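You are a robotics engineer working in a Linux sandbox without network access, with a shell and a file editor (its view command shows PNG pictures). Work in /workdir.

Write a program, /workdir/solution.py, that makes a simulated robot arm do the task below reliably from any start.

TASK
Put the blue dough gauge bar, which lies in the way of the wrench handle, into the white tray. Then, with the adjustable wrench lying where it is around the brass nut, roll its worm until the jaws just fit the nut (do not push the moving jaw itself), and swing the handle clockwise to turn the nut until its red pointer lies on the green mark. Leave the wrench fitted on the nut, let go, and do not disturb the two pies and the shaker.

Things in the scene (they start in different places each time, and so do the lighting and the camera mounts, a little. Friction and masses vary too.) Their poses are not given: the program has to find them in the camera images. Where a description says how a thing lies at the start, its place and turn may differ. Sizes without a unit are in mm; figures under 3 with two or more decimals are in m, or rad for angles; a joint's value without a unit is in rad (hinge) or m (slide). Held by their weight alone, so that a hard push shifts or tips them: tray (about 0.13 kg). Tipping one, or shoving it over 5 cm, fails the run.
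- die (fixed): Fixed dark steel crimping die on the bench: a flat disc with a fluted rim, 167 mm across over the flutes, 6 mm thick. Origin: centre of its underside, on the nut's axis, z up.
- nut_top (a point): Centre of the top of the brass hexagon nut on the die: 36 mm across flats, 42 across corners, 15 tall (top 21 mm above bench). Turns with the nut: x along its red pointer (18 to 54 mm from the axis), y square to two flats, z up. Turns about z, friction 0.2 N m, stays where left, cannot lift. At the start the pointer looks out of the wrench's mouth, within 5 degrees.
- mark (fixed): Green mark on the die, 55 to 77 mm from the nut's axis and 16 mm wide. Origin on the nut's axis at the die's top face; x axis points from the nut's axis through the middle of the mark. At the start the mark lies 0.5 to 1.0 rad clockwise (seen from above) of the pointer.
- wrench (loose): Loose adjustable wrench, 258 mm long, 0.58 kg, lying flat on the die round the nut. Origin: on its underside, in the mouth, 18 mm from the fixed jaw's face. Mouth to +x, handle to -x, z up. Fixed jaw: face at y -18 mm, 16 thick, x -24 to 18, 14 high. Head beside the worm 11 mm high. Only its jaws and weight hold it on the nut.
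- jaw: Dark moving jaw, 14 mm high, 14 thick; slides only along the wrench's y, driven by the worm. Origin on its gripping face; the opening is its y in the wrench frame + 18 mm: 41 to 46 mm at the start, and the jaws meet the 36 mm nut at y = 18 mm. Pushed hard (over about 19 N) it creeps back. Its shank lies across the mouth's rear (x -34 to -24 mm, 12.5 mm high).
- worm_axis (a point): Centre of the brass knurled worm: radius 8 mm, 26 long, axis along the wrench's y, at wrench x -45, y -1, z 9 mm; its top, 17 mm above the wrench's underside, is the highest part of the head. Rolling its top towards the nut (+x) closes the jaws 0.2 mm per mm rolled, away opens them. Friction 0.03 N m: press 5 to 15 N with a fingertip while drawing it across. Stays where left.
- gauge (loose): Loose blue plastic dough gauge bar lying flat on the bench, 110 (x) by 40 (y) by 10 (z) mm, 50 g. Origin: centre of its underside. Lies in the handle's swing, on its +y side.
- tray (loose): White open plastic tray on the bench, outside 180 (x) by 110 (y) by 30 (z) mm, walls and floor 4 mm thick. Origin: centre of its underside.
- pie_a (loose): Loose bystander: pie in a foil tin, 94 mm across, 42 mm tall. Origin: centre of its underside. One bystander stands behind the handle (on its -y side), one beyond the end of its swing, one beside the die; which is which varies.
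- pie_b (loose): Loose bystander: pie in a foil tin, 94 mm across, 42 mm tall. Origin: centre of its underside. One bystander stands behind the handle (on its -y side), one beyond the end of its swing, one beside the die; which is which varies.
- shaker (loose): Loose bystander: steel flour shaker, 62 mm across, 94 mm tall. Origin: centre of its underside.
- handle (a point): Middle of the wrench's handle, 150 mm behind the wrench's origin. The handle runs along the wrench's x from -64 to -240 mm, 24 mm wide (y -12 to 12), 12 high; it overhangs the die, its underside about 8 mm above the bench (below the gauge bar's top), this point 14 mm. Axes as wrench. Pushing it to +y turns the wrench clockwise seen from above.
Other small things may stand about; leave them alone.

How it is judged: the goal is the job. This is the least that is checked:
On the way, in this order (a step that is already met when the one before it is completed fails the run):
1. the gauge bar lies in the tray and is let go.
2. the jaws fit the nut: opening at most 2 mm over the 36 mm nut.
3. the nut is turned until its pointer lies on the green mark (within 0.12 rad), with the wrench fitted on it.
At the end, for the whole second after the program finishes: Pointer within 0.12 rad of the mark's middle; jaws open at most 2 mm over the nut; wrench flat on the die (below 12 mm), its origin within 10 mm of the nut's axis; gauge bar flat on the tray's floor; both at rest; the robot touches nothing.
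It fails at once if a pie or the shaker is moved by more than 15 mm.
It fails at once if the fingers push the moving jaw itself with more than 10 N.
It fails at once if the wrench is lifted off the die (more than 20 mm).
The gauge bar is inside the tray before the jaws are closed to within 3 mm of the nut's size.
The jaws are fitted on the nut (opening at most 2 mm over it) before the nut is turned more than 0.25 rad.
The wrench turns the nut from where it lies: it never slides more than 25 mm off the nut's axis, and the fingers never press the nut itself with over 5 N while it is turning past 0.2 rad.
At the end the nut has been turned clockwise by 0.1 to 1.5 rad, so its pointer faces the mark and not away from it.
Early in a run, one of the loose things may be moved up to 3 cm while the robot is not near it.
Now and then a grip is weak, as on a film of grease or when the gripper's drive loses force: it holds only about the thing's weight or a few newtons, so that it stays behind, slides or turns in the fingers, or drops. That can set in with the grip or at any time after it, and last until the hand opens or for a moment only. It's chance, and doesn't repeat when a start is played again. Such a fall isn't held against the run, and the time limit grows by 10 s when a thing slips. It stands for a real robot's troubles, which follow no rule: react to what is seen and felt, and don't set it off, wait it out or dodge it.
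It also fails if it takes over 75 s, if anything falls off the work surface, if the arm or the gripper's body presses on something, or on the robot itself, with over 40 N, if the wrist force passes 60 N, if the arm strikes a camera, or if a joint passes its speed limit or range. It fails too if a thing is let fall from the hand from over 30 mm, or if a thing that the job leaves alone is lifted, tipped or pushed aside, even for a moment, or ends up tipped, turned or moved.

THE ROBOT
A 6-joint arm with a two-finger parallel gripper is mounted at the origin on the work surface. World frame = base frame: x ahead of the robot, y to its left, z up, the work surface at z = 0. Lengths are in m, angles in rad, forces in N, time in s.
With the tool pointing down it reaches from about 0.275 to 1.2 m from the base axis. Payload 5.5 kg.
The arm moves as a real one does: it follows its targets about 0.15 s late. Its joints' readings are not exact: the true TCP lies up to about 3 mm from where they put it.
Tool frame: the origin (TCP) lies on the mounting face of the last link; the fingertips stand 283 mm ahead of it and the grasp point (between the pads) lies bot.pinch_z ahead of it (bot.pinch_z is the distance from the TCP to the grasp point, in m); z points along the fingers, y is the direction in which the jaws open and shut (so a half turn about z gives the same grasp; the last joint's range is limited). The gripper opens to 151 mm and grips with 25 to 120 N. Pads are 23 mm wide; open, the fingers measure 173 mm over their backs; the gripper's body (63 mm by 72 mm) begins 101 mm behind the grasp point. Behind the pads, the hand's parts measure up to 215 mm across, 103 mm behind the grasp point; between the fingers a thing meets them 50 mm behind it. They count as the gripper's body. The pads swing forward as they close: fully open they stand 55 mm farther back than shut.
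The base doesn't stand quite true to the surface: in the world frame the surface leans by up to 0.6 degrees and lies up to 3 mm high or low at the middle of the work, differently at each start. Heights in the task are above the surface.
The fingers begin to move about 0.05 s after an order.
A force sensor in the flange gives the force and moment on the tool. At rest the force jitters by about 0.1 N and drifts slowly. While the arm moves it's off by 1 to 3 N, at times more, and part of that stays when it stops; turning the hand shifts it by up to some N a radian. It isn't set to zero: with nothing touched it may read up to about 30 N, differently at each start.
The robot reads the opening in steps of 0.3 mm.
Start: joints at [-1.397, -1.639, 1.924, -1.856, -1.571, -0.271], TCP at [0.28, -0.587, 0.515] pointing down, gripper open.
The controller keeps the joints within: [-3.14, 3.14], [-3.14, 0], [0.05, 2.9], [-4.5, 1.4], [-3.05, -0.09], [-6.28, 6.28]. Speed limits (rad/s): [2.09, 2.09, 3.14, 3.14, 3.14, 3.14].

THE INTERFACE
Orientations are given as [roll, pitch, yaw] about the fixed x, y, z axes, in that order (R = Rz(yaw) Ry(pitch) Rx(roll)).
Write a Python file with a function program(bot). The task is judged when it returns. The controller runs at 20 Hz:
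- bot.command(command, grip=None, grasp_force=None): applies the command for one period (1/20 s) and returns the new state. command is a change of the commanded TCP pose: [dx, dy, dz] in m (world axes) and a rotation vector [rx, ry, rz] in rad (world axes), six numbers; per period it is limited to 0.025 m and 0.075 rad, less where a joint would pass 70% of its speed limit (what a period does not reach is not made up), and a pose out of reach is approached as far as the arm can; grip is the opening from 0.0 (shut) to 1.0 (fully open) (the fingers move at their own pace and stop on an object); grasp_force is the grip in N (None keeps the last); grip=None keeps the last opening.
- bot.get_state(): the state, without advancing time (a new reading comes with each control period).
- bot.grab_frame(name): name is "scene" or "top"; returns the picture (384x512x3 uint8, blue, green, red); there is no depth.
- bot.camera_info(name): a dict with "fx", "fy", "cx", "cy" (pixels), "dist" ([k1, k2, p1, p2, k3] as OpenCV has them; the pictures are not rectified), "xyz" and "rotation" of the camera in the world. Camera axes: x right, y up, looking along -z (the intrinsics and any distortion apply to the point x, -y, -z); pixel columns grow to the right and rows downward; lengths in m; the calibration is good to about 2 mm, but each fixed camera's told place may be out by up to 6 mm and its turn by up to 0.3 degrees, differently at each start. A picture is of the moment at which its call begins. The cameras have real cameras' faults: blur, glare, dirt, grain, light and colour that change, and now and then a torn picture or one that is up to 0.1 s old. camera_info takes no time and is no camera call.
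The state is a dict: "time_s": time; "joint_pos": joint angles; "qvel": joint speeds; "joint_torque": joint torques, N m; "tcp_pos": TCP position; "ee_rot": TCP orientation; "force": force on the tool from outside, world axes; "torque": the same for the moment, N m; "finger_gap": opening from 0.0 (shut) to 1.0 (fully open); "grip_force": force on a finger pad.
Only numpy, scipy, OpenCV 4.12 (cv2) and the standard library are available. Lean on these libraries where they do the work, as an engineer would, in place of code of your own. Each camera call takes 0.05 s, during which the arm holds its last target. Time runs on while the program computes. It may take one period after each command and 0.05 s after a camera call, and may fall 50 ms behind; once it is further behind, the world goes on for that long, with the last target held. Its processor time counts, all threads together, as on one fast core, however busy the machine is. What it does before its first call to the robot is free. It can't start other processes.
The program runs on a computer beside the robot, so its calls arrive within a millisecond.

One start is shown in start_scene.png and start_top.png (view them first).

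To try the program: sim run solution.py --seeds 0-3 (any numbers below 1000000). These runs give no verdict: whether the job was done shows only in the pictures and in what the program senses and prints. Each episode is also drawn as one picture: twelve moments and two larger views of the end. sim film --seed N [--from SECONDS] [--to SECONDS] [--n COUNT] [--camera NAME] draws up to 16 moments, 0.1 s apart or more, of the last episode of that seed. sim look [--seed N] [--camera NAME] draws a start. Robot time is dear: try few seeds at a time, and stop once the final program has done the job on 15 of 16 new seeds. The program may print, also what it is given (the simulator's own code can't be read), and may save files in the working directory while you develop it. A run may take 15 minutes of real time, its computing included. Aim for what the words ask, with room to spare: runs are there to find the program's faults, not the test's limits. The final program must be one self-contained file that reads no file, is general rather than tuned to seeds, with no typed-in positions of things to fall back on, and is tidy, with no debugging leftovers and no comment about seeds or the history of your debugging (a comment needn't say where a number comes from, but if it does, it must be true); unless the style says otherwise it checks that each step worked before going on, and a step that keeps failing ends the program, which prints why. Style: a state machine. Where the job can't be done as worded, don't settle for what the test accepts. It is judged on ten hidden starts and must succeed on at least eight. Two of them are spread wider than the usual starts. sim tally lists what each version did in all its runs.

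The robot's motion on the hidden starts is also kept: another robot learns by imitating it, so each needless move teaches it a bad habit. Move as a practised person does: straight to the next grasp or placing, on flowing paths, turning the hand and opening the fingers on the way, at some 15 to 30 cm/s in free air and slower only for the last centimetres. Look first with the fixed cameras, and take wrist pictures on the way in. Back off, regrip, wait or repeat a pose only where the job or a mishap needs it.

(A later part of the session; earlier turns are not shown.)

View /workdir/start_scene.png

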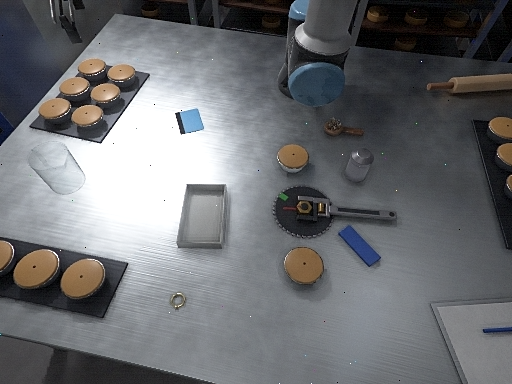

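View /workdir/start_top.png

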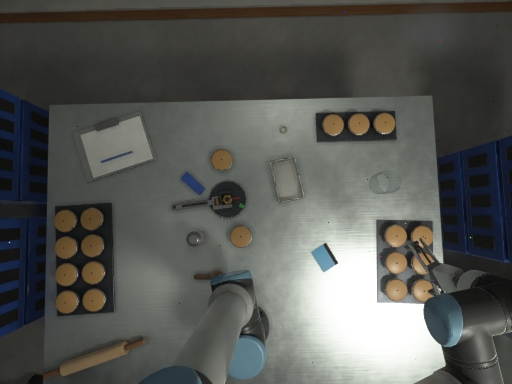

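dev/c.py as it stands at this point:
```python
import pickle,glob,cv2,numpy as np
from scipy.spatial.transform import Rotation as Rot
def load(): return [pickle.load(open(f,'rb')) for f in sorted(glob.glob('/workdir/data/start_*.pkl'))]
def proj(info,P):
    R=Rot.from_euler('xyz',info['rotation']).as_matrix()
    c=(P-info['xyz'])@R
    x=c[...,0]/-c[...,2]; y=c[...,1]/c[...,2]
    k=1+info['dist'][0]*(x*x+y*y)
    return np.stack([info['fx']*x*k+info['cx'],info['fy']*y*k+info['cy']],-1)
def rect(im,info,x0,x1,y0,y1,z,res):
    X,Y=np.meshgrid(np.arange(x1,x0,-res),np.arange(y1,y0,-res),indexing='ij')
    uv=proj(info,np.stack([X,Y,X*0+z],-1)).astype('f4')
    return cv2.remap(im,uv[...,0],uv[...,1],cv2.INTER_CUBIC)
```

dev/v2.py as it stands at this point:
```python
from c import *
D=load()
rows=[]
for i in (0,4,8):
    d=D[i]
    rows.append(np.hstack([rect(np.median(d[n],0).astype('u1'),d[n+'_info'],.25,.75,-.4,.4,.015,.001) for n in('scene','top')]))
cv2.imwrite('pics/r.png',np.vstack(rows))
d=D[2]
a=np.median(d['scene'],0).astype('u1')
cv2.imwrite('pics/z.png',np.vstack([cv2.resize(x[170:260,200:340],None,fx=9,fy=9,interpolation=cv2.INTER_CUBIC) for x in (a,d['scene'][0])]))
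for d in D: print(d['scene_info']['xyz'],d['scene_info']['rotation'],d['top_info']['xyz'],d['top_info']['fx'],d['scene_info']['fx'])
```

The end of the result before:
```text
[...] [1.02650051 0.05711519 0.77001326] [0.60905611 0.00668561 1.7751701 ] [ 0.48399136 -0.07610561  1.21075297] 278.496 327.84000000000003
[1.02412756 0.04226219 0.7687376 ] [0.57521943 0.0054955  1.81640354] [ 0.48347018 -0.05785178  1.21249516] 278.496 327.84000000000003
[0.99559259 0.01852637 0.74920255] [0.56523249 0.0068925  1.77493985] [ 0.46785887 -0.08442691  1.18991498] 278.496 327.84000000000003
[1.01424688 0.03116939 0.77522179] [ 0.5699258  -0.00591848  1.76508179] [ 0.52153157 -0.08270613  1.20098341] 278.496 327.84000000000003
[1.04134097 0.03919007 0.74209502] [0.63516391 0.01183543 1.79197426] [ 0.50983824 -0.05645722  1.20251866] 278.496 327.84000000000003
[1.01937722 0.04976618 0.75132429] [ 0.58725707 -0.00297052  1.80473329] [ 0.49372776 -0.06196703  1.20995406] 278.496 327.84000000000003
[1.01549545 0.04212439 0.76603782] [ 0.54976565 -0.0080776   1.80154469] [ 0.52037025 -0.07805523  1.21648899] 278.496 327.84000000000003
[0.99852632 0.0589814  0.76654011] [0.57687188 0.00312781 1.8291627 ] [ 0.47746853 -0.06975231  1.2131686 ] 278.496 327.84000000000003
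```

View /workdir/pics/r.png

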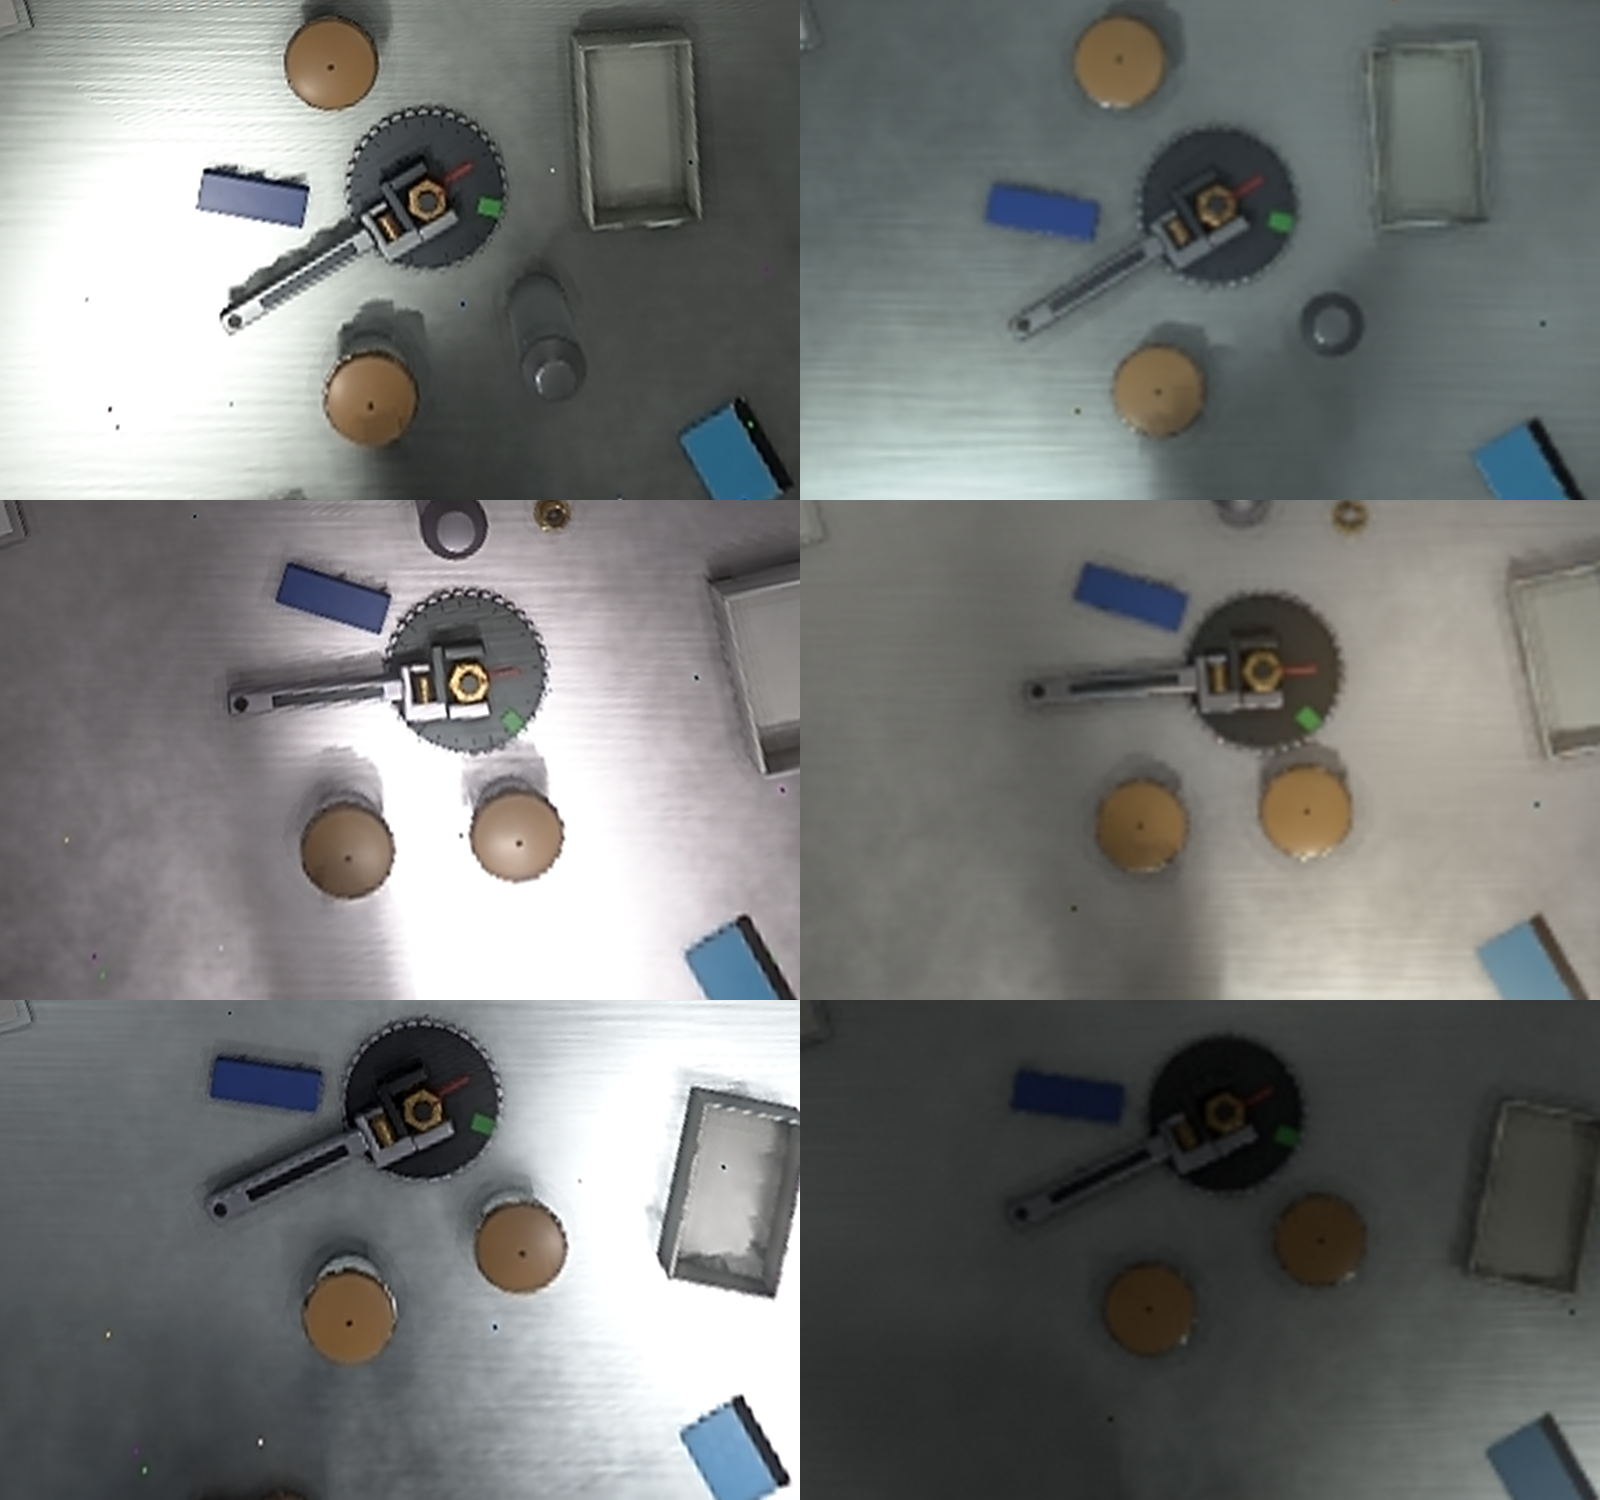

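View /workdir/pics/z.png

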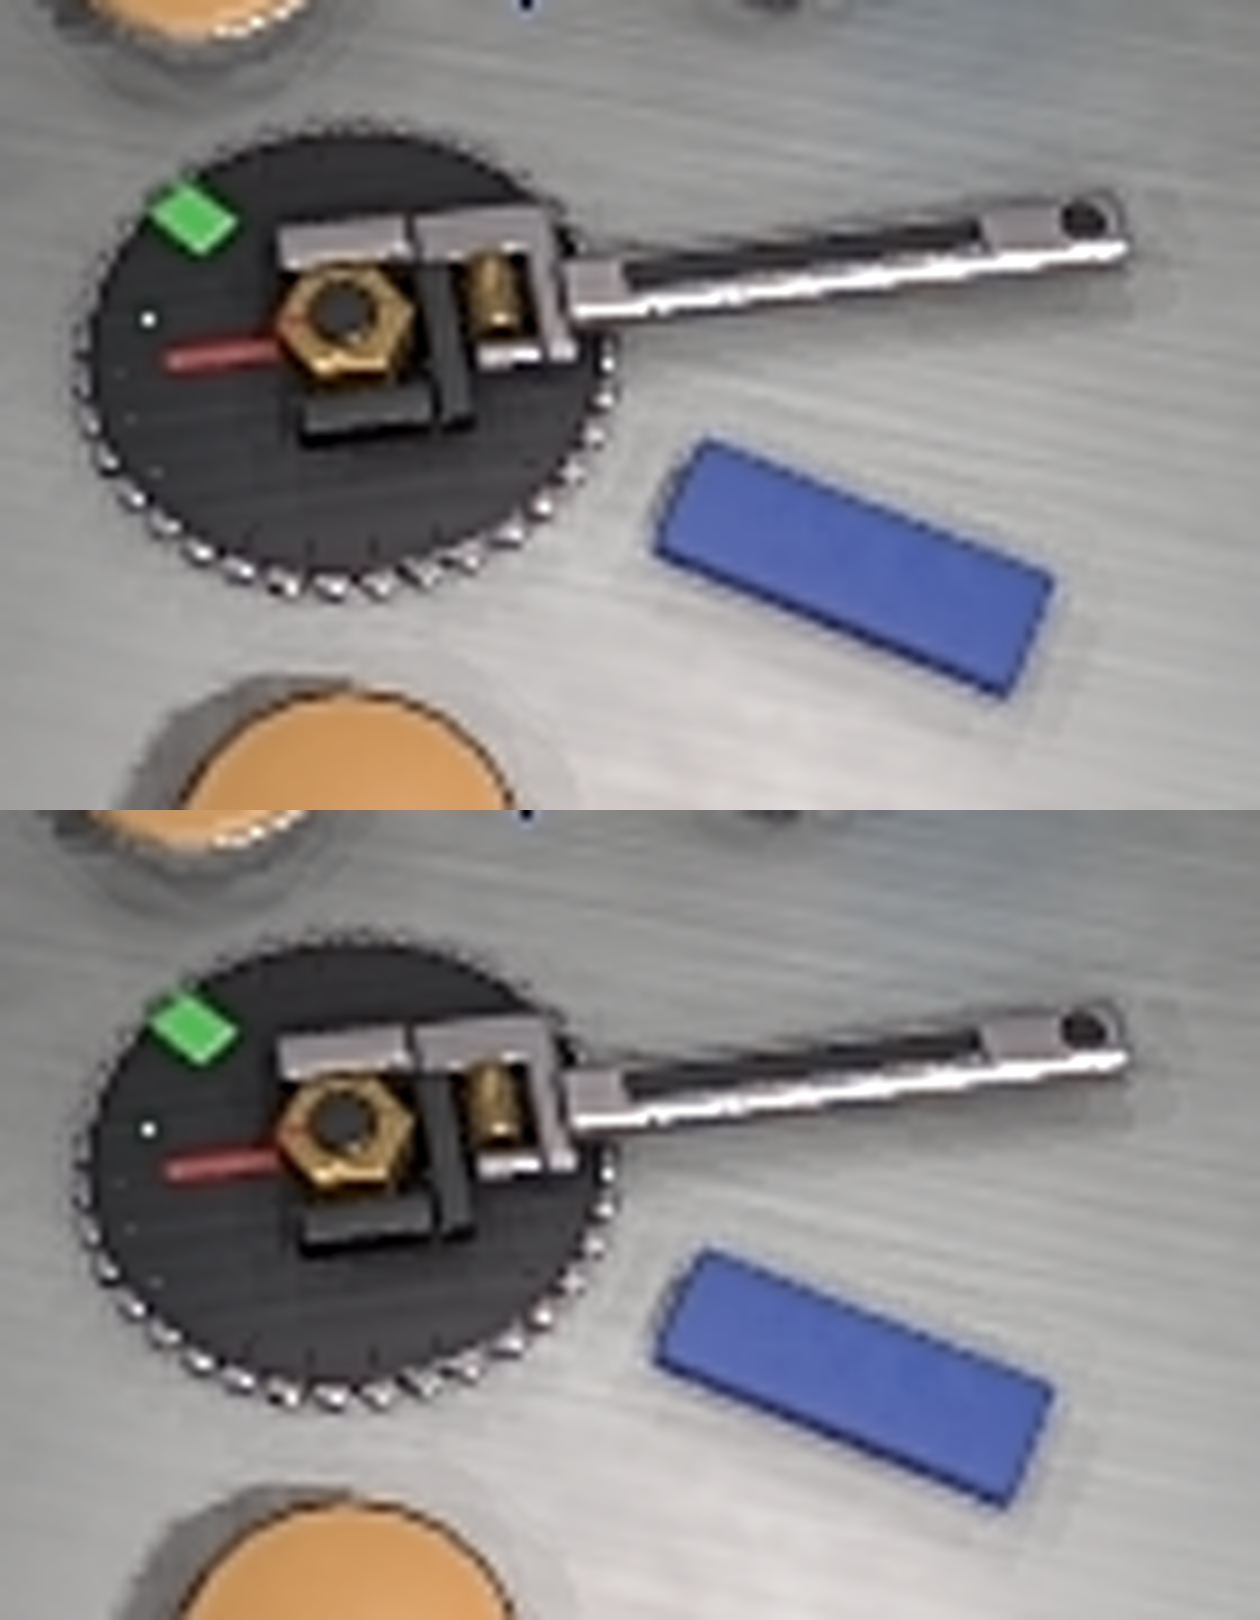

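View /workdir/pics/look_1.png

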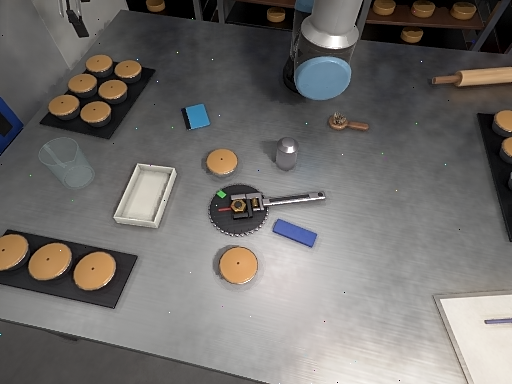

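```bash
cd /workdir; cat > dev/v3.py <<'E'
from c import *
D=load()
rows=[]
for i in (0,1,4,8,9,11):
    d=D[i];row=[]
    for n in('scene','top'):
        im=np.mean(d[n][:2],0).astype('f4')
        r=rect(im,d[n+'_info'],.3,.75,-.2,.35,.015,.002)
        r=r/np.median(r.reshape(-1,3),0)
        b,g,rr=cv2.split(r); s=(b+g+rr)/3+.25
        cues=np.dstack([(b-np.maximum(g,rr))/s,(g-np.maximum(b,rr))/s,(rr-2*g+b)/s])
        br=(np.minimum(rr,g*1.25)-b)/s
        row+=[r*120,cues*400,np.dstack([br]*3)*300]
    rows.append(np.hstack(row))
cv2.imwrite('pics/r.png',np.clip(np.vstack(rows),0,255).astype('u1'))
E
python3 dev/v3.py
```

View /workdir/pics/r.png

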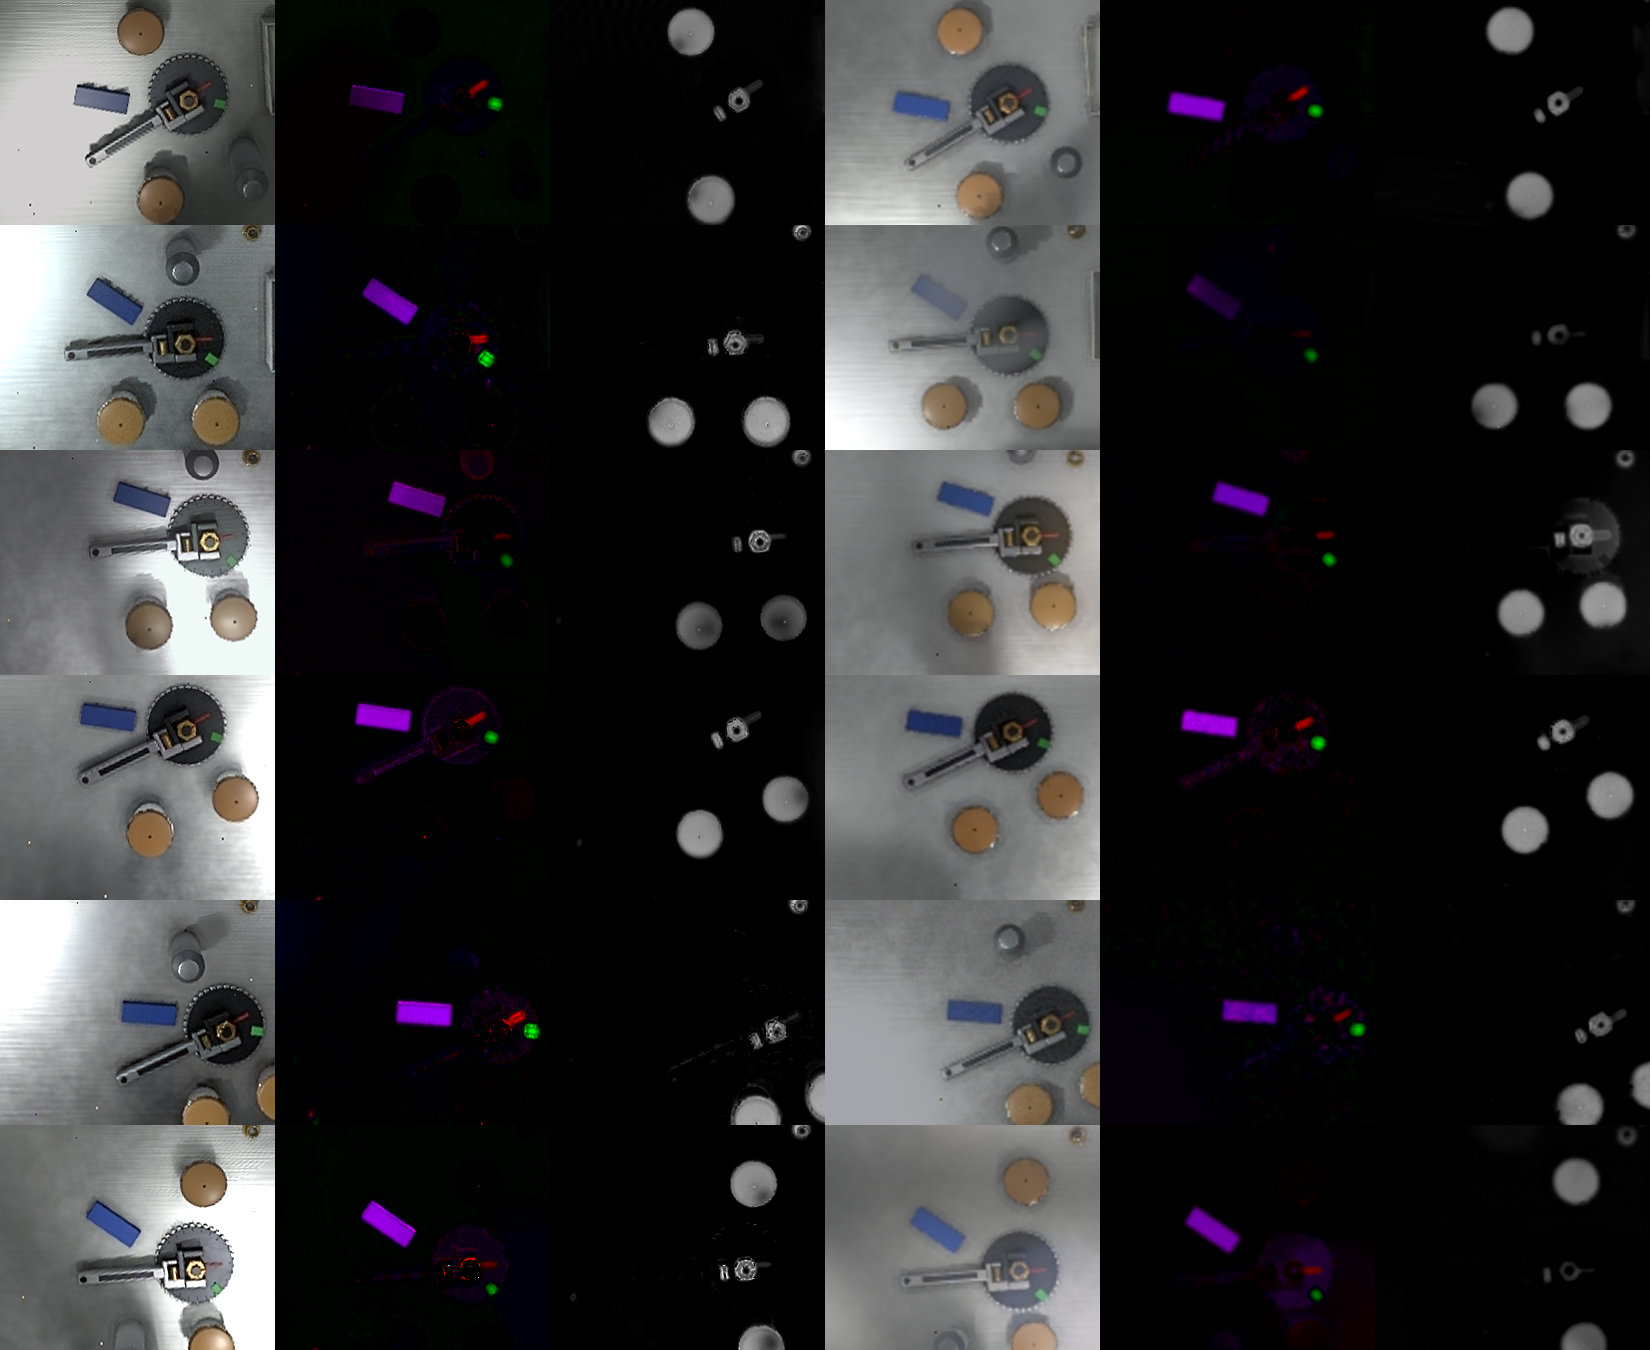

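```bash
cd /workdir; cat > dev/vis.py <<'E'
import cv2
import numpy as np
from scipy import ndimage, optimize
from scipy.spatial.transform import Rotation

def unit(angle):
    return np.array([np.cos(angle), np.sin(angle)])

def rot2(angle):
    c, s = np.cos(angle), np.sin(angle)
    return np.array([[c, -s], [s, c]])

def wrap(angle, period=2 * np.pi):
    return (angle + period / 2) % period - period / 2

class Camera:
    def __init__(self, info):
        self.info=info
        self.place = np.array(info["xyz"], float)
        self.axes = Rotation.from_euler("xyz", info["rotation"]).as_matrix() * [1, -1, -1]
    def project(self, xy, z):
        i=self.info
        pts = np.empty(xy.shape[:-1] + (3,), np.float32)
        pts[..., :2] = xy; pts[..., 2] = z
        c = (pts - self.place.astype('f4')) @ self.axes.astype('f4')
        x, y = c[..., 0] / c[..., 2], c[..., 1] / c[..., 2]
        k = 1 + float(i['dist'][0]) * (x * x + y * y)
        return i['fx']*x*k+i['cx'], i['fy']*y*k+i['cy']

class View:
    def __init__(self, cam, frames):
        self.cam=cam
        im=np.mean(frames,0,dtype='f4')
        self.image=im
        g=self.sample(grid((.55,0),(.25,.4),.02),0).reshape(-1,3)
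        g=g[g.max(1)<245] if (g.max(1)<245).sum()>50 else g
        tint=np.median(g/(g.mean(1,keepdims=True)+1),0)
        self.image=im/(tint*np.median(g)).astype('f4')
    def sample(self, xy, z):
        u,v=self.cam.project(xy,z)
        return cv2.remap(self.image,u,v,cv2.INTER_LINEAR,borderMode=cv2.BORDER_REPLICATE)

def grid(centre, half, step, angle=0.0):
    nx, ny = (int(round(h / step)) for h in half)
    x, y = np.meshgrid(np.arange(-nx, nx + 1) * step, np.arange(-ny, ny + 1) * step)
    return (np.dstack([x, y]) @ rot2(angle).T + centre).astype('f4')

def cue(p,name):
    b,g,r=p[...,0],p[...,1],p[...,2]
    s=(b+g+r)/3+.25
    if name=='blue': return (b-np.maximum(g,r))/s
    if name=='green': return (g-np.maximum(b,r))/s
    if name=='red': return (r-g-np.maximum(g-b,0))/s
    if name=='brass': return (np.minimum(r,g*1.25)-b)/s
def ring(r0,r1,half,step):
    r=np.linalg.norm(grid((0,0),(half,half),step),axis=2)
    k=np.clip((r-r0)/step+.5,0,1)*np.clip((r1-r)/step+.5,0,1)
    return (k/k.sum()).astype('f4')
def find_nut(v):
    G=grid((.58,0),(.42,.6),.003)
    p=v.sample(G,.015)
    brass=cue(p,'brass');green=cue(p,'green')
    nut=cv2.filter2D(brass,-1,ring(.010,.019,.036,.003)-ring(.025,.034,.036,.003))
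    mark=cv2.filter2D(green,-1,ring(-1,.008,.024,.003)-ring(.016,.023,.024,.003))
    near=cv2.dilate(mark,(ring(.058,.074,.075,.003)>0).astype('u1'))
    s=np.maximum(nut,0)*np.maximum(near,0)
    i=np.unravel_index(s.argmax(),s.shape); c=G[i]
    G=grid(c,(.04,.04),.0008)
    p=v.sample(G,.021)
    f=np.clip(p.mean(2),0,1.3)*0+ (np.minimum(p[...,2],p[...,1]*1.25)-p[...,0])
    s2=cv2.filter2D(f,-1,ring(.012,.019,.026,.0008)-.5*ring(-1,.009,.026,.0008)-.5*ring(.021,.026,.026,.0008))
    s2[np.linalg.norm(G-c,axis=2)>.012]=-9
    return G[np.unravel_index(s2.argmax(),s2.shape)].astype(float),s.max()
def handle_angle(v,c):
    A=np.arange(0,2*np.pi,.005); 
    r=np.arange(.095,.195,.004)
    def band(off):
        P=c-r[None,:,None]*unit(A).T[:,None,:]+off*unit(A+np.pi/2).T[:,None,:]
        return np.log(v.sample(P,.02).mean(2)+.1).mean(1)
    s=np.minimum(band(.009),band(-.009))-(band(-.002)+band(.002))/2
    return A[s.argmax()],s.max()
E
cat > dev/v4.py <<'E'
from c import *
from vis import *
D=load()
acc={'scene':[],'top':[]}
for d in D:
    o=[]
    for n in acc:
        v=View(Camera(d[n+'_info']),d[n][:3])
        c,s=find_nut(v);a,sa=handle_angle(v,c)
        o+=[*c,s,a,sa]
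        acc[n].append(v.sample(grid(c+unit(a)*-.08,(.18,.06),.00025,a),.020))
    print(np.round(o,3))
ims=[np.mean(acc[n],0)*170 for n in acc]
for im in ims:
    for x in range(-250,101,25): cv2.line(im,((x+260)*4,0),((x+260)*4,15),(0,255,255)); cv2.putText(im,str(x),((x+260)*4-10,30),0,.4,(0,255,255))
    for y in range(-50,51,10): cv2.line(im,(0,(y+60)*4),(15,(y+60)*4),(0,255,255))
    im[240,::8]=(255,255,0)
cv2.imwrite('pics/r.png',np.clip(np.vstack(ims),0,255).astype('u1'))
cv2.imwrite('pics/z.png',np.clip(np.vstack([np.hstack([cv2.resize(a[:,600:]*150,None,fx=.45,fy=.45) for a in acc[n][k:k+4]]) for n in acc for k in (0,4,8)]),0,255).astype('u1'))
E
python3 dev/v4.py
```

View /workdir/pics/r.png

View /workdir/pics/z.png

```text
[ 0.553 -0.027  0.168  5.29   0.564  0.545 -0.017  0.14   5.27   0.247]
[ 0.516 -0.019  0.154  4.825  0.823  0.53  -0.017  0.039  4.805  0.219]
[ 0.591 -0.113  0.168  5.1    0.659  0.59  -0.118  0.117  5.09   0.313]
[0.492 0.099 0.165 4.945 1.007 0.494 0.103 0.113 4.905 0.248]
[ 0.571 -0.068  0.07   4.82   0.494  0.579 -0.062  0.107  4.805  0.377]
[0.529 0.062 0.158 4.835 0.954 0.536 0.058 0.172 4.815 0.354]
[0.57  0.077 0.191 4.88  0.598 0.579 0.072 0.133 4.885 0.416]
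[ 0.659 -0.061  0.136  4.955  0.685  0.656 -0.062  0.138  4.94   0.543]
[ 0.643 -0.022  0.146  5.175  1.309  0.637 -0.025  0.172  5.175  0.802]
[ 0.492 -0.1    0.155  5.16   1.19   0.501 -0.101  0.128  5.155  0.417]
[ 0.56  -0.01   0.187  4.87   0.555  0.56  -0.014  0.148  4.855  0.327]
[ 0.465 -0.041  0.113  4.8    0.794  0.459 -0.038  0.053  4.81   0.29 ]
```

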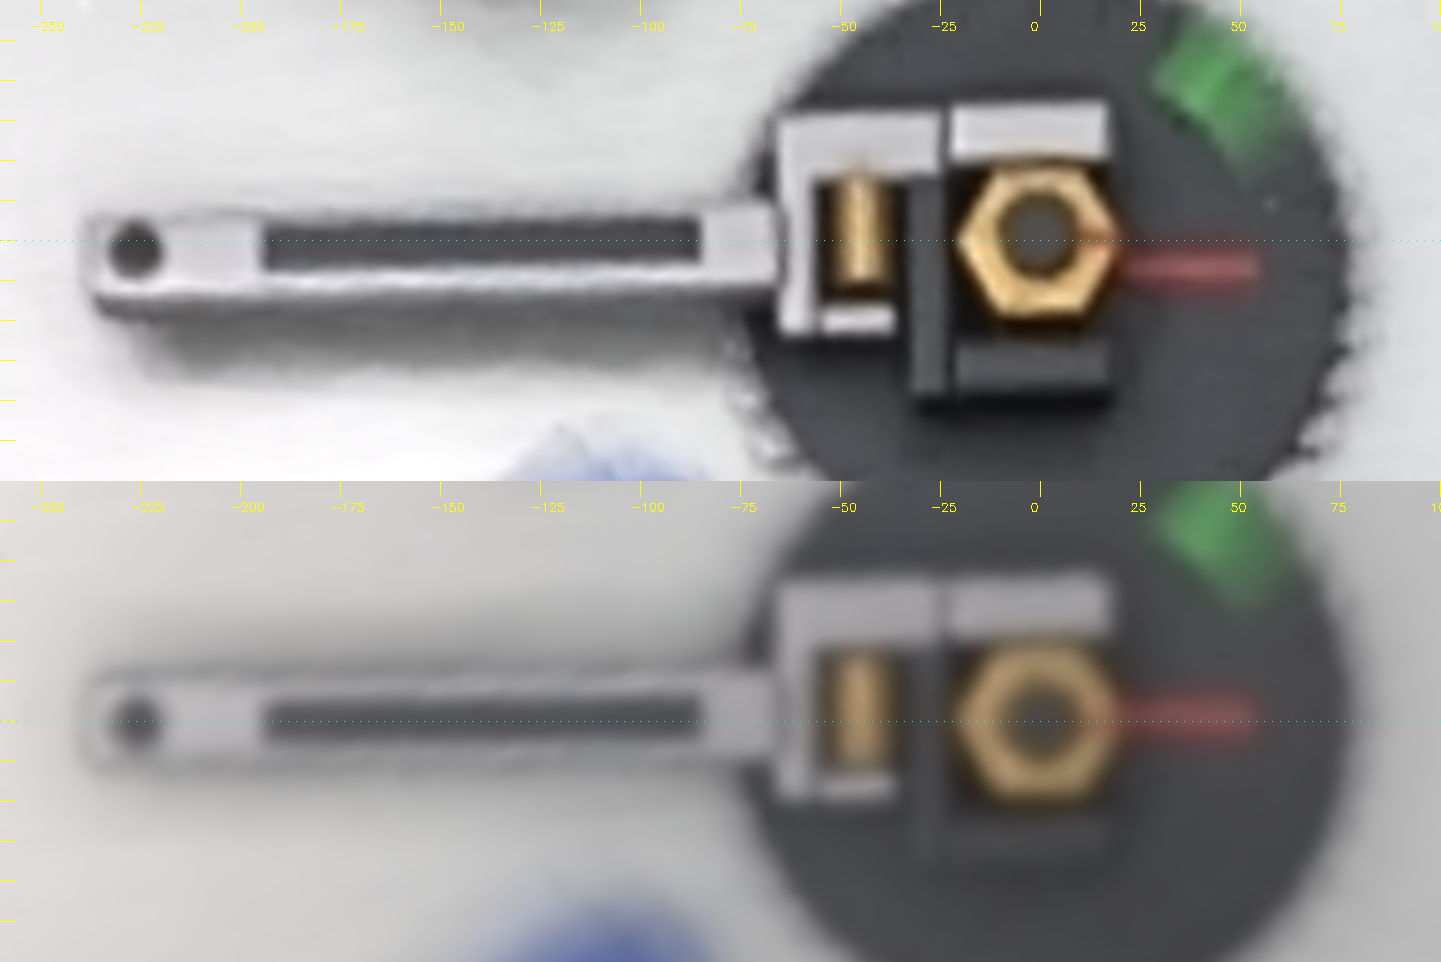

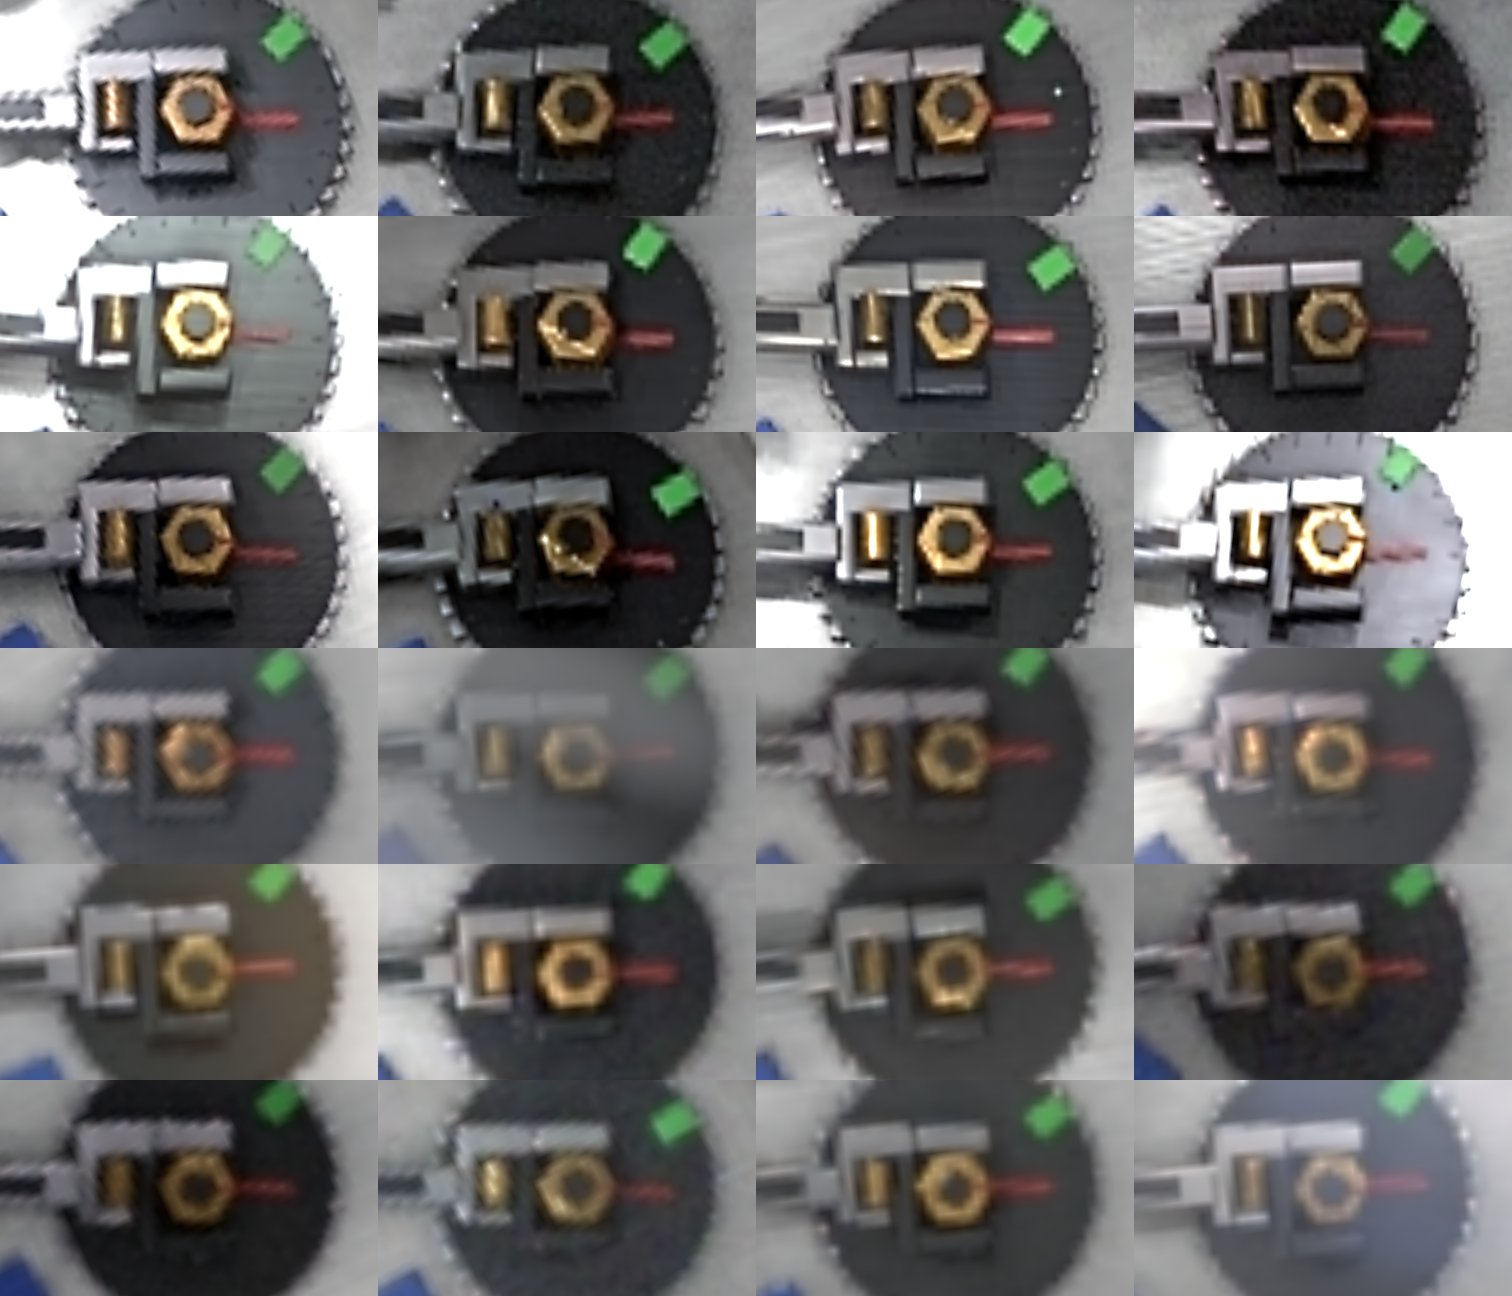

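```bash
cd /workdir; cat >> dev/vis.py <<'E'

def find_gauge(v,centre=(.58,0),half=(.42,.6),z=.005):
    step=.003
    G=grid(centre,half,step)
    blue=cv2.GaussianBlur(cue(v.sample(G,z),'blue'),(0,0),1.0)
    core=cv2.filter2D(blue,-1,ring(-1,.016,.07,step)-ring(.06,.07,.07,step))
    best=None
    for _ in range(4):
        i=np.unravel_index(core.argmax(),core.shape)
        if core[i]<.03: break
        lab,_n=ndimage.label(blue>blue[i]-.5*core[i])
        m=lab==lab[i]
        core[ndimage.binary_dilation(m,iterations=6)]=0
        P=G[m].astype(float)
        if len(P)<20: continue
        w,V=np.linalg.eigh(np.cov(P.T))
        size=np.sqrt(12*w[::-1])
        err=np.hypot((size[0]-.112)/.015,(size[1]-.044)/.010)
        if best is None or err<best[0]: best=(err,P.mean(0),np.arctan2(V[1,1],V[0,1]),size)
    return best

def tray_edges(v,G):
    L=np.log(v.sample(G,.028).mean(2)+.15)
    gx=cv2.Scharr(L,cv2.CV_32F,1,0)/32; gy=cv2.Scharr(L,cv2.CV_32F,0,1)/32
    return gx,gy

def find_tray(views,centre=(.58,0),half=(.40,.58),angles=np.arange(0,np.pi,.08)):
    step=.004
    G=grid(centre,half,step)
    grads=[tray_edges(v,G) for v in views]
    h,w=G.shape[:2]
    best=(-1,)
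    for a in angles:
        c,s=unit(a)
        R=int(np.hypot(h,w)/2)
        M=np.array([[c,s,0],[-s,c,0]]); M[:,2]=R-M[:,:2]@[(w-1)/2,(h-1)/2]
        tot=0
        for gx,gy in grads:
            ex=cv2.warpAffine(gx*c+gy*s,M,(2*R+1,2*R+1)); ey=cv2.warpAffine(gy*c-gx*s,M,(2*R+1,2*R+1))
            ex=np.minimum(np.abs(cv2.blur(ex,(1,5))),.08); ey=np.minimum(np.abs(cv2.blur(ey,(5,1))),.08)
            ex=np.sqrt(np.maximum(cv2.blur(ex,(3,21)),0)); ey=np.sqrt(np.maximum(cv2.blur(ey,(39,3)),0))
            sides=[np.roll(ex,22,1),np.roll(ex,-22,1),np.roll(ey,13,0),np.roll(ey,-13,0)]
            inner=cv2.blur(ex+ey,(15,5))/2
            tot=tot+np.minimum.reduce(sides)+sum(sides)/4-inner
        i=np.unravel_index(tot.argmax(),tot.shape)
        if tot[i]>best[0]: best=(tot[i],centre+rot2(a)@(np.array(i[::-1])-R)*step,a)
    return best
E
cat > dev/v5.py <<'E'
from c import *
from vis import *
import time
cv2.setNumThreads(1)
D=load();ims=[]
for d in D:
    V=[View(Camera(d[n+'_info']),d[n][:2]) for n in('scene','top')]
    t=time.time();g=[find_gauge(v) for v in V];t1=time.time()
    tr=find_tray(V);t2=time.time()
    print([np.round([x[0],*x[1],x[2]%np.pi,*x[3]],3).tolist() for x in g],np.round([tr[0],*tr[1],tr[2]],3),round(t1-t,3),round(t2-t1,3))
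    for v in V:
        im=v.sample(grid(tr[1],(.12,.09),.001,tr[2]),.03);im=im/im.mean()*128
        cv2.rectangle(im,(30,35),(210,145),(0,255,0));ims.append(im)
cv2.imwrite('pics/z.png',np.clip(np.vstack([np.hstack(ims[k:k+6]) for k in range(0,24,6)]),0,255).astype('u1'))
E
python3 dev/v5.py
```

View /workdir/pics/z.png

```text
[[108.319, 0.579, 0.007, 1.533, 1.209, 0.843], [0.749, 0.538, 0.16, 1.397, 0.106, 0.038]] [ 0.782  0.631 -0.233  0.08 ] 0.079 0.744
[[0.421, 0.592, 0.121, 0.985, 0.108, 0.041], [108.004, 0.578, 0.009, 1.531, 1.203, 0.842]] [ 0.845  0.58  -0.24   0.   ] 0.057 0.827
[[0.441, 0.631, 0.047, 1.363, 0.107, 0.041], [1.445, 0.629, 0.036, 1.362, 0.098, 0.033]] [ 0.859  0.606 -0.375  0.08 ] 0.066 0.805
[[0.452, 0.557, 0.244, 1.102, 0.106, 0.042], [1.457, 0.558, 0.243, 1.096, 0.098, 0.033]] [ 0.878  0.645 -0.309  2.96 ] 0.066 0.717
[[0.682, 0.648, 0.069, 1.272, 0.106, 0.039], [0.851, 0.654, 0.07, 1.274, 0.105, 0.037]] [ 0.788  0.589 -0.373  0.24 ] 0.053 0.778
[[0.327, 0.603, 0.219, 1.118, 0.108, 0.042], [0.99, 0.612, 0.214, 1.107, 0.105, 0.035]] [ 0.876  0.578 -0.284  3.12 ] 0.064 0.68
[[0.228, 0.634, 0.237, 1.263, 0.109, 0.043], [0.775, 0.642, 0.232, 1.25, 0.107, 0.037]] [ 0.831  0.549 -0.309  0.16 ] 0.068 0.767
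[[0.515, 0.716, 0.092, 0.957, 0.109, 0.039], [0.952, 0.713, 0.09, 0.956, 0.104, 0.036]] [ 0.858  0.532 -0.244  0.   ] 0.065 0.805
[[0.408, 0.661, 0.135, 1.431, 0.107, 0.041], [0.833, 0.654, 0.134, 1.422, 0.107, 0.036]] [ 0.785  0.559 -0.334  2.96 ] 0.057 0.756
[[0.423, 0.518, 0.052, 1.488, 0.106, 0.042], [0.793, 0.527, 0.053, 1.491, 0.106, 0.037]] [ 0.864  0.551 -0.292  2.96 ] 0.052 0.724
[[0.804, 0.637, 0.129, 1.179, 0.104, 0.038], [0.718, 0.638, 0.129, 1.192, 0.107, 0.038]] [ 0.768  0.576 -0.296  0.   ] 0.066 0.736
[[0.433, 0.547, 0.125, 0.971, 0.107, 0.041], [0.658, 0.541, 0.127, 0.969, 0.107, 0.038]] [ 0.885  0.468 -0.412  0.   ] 0.058 0.642
```

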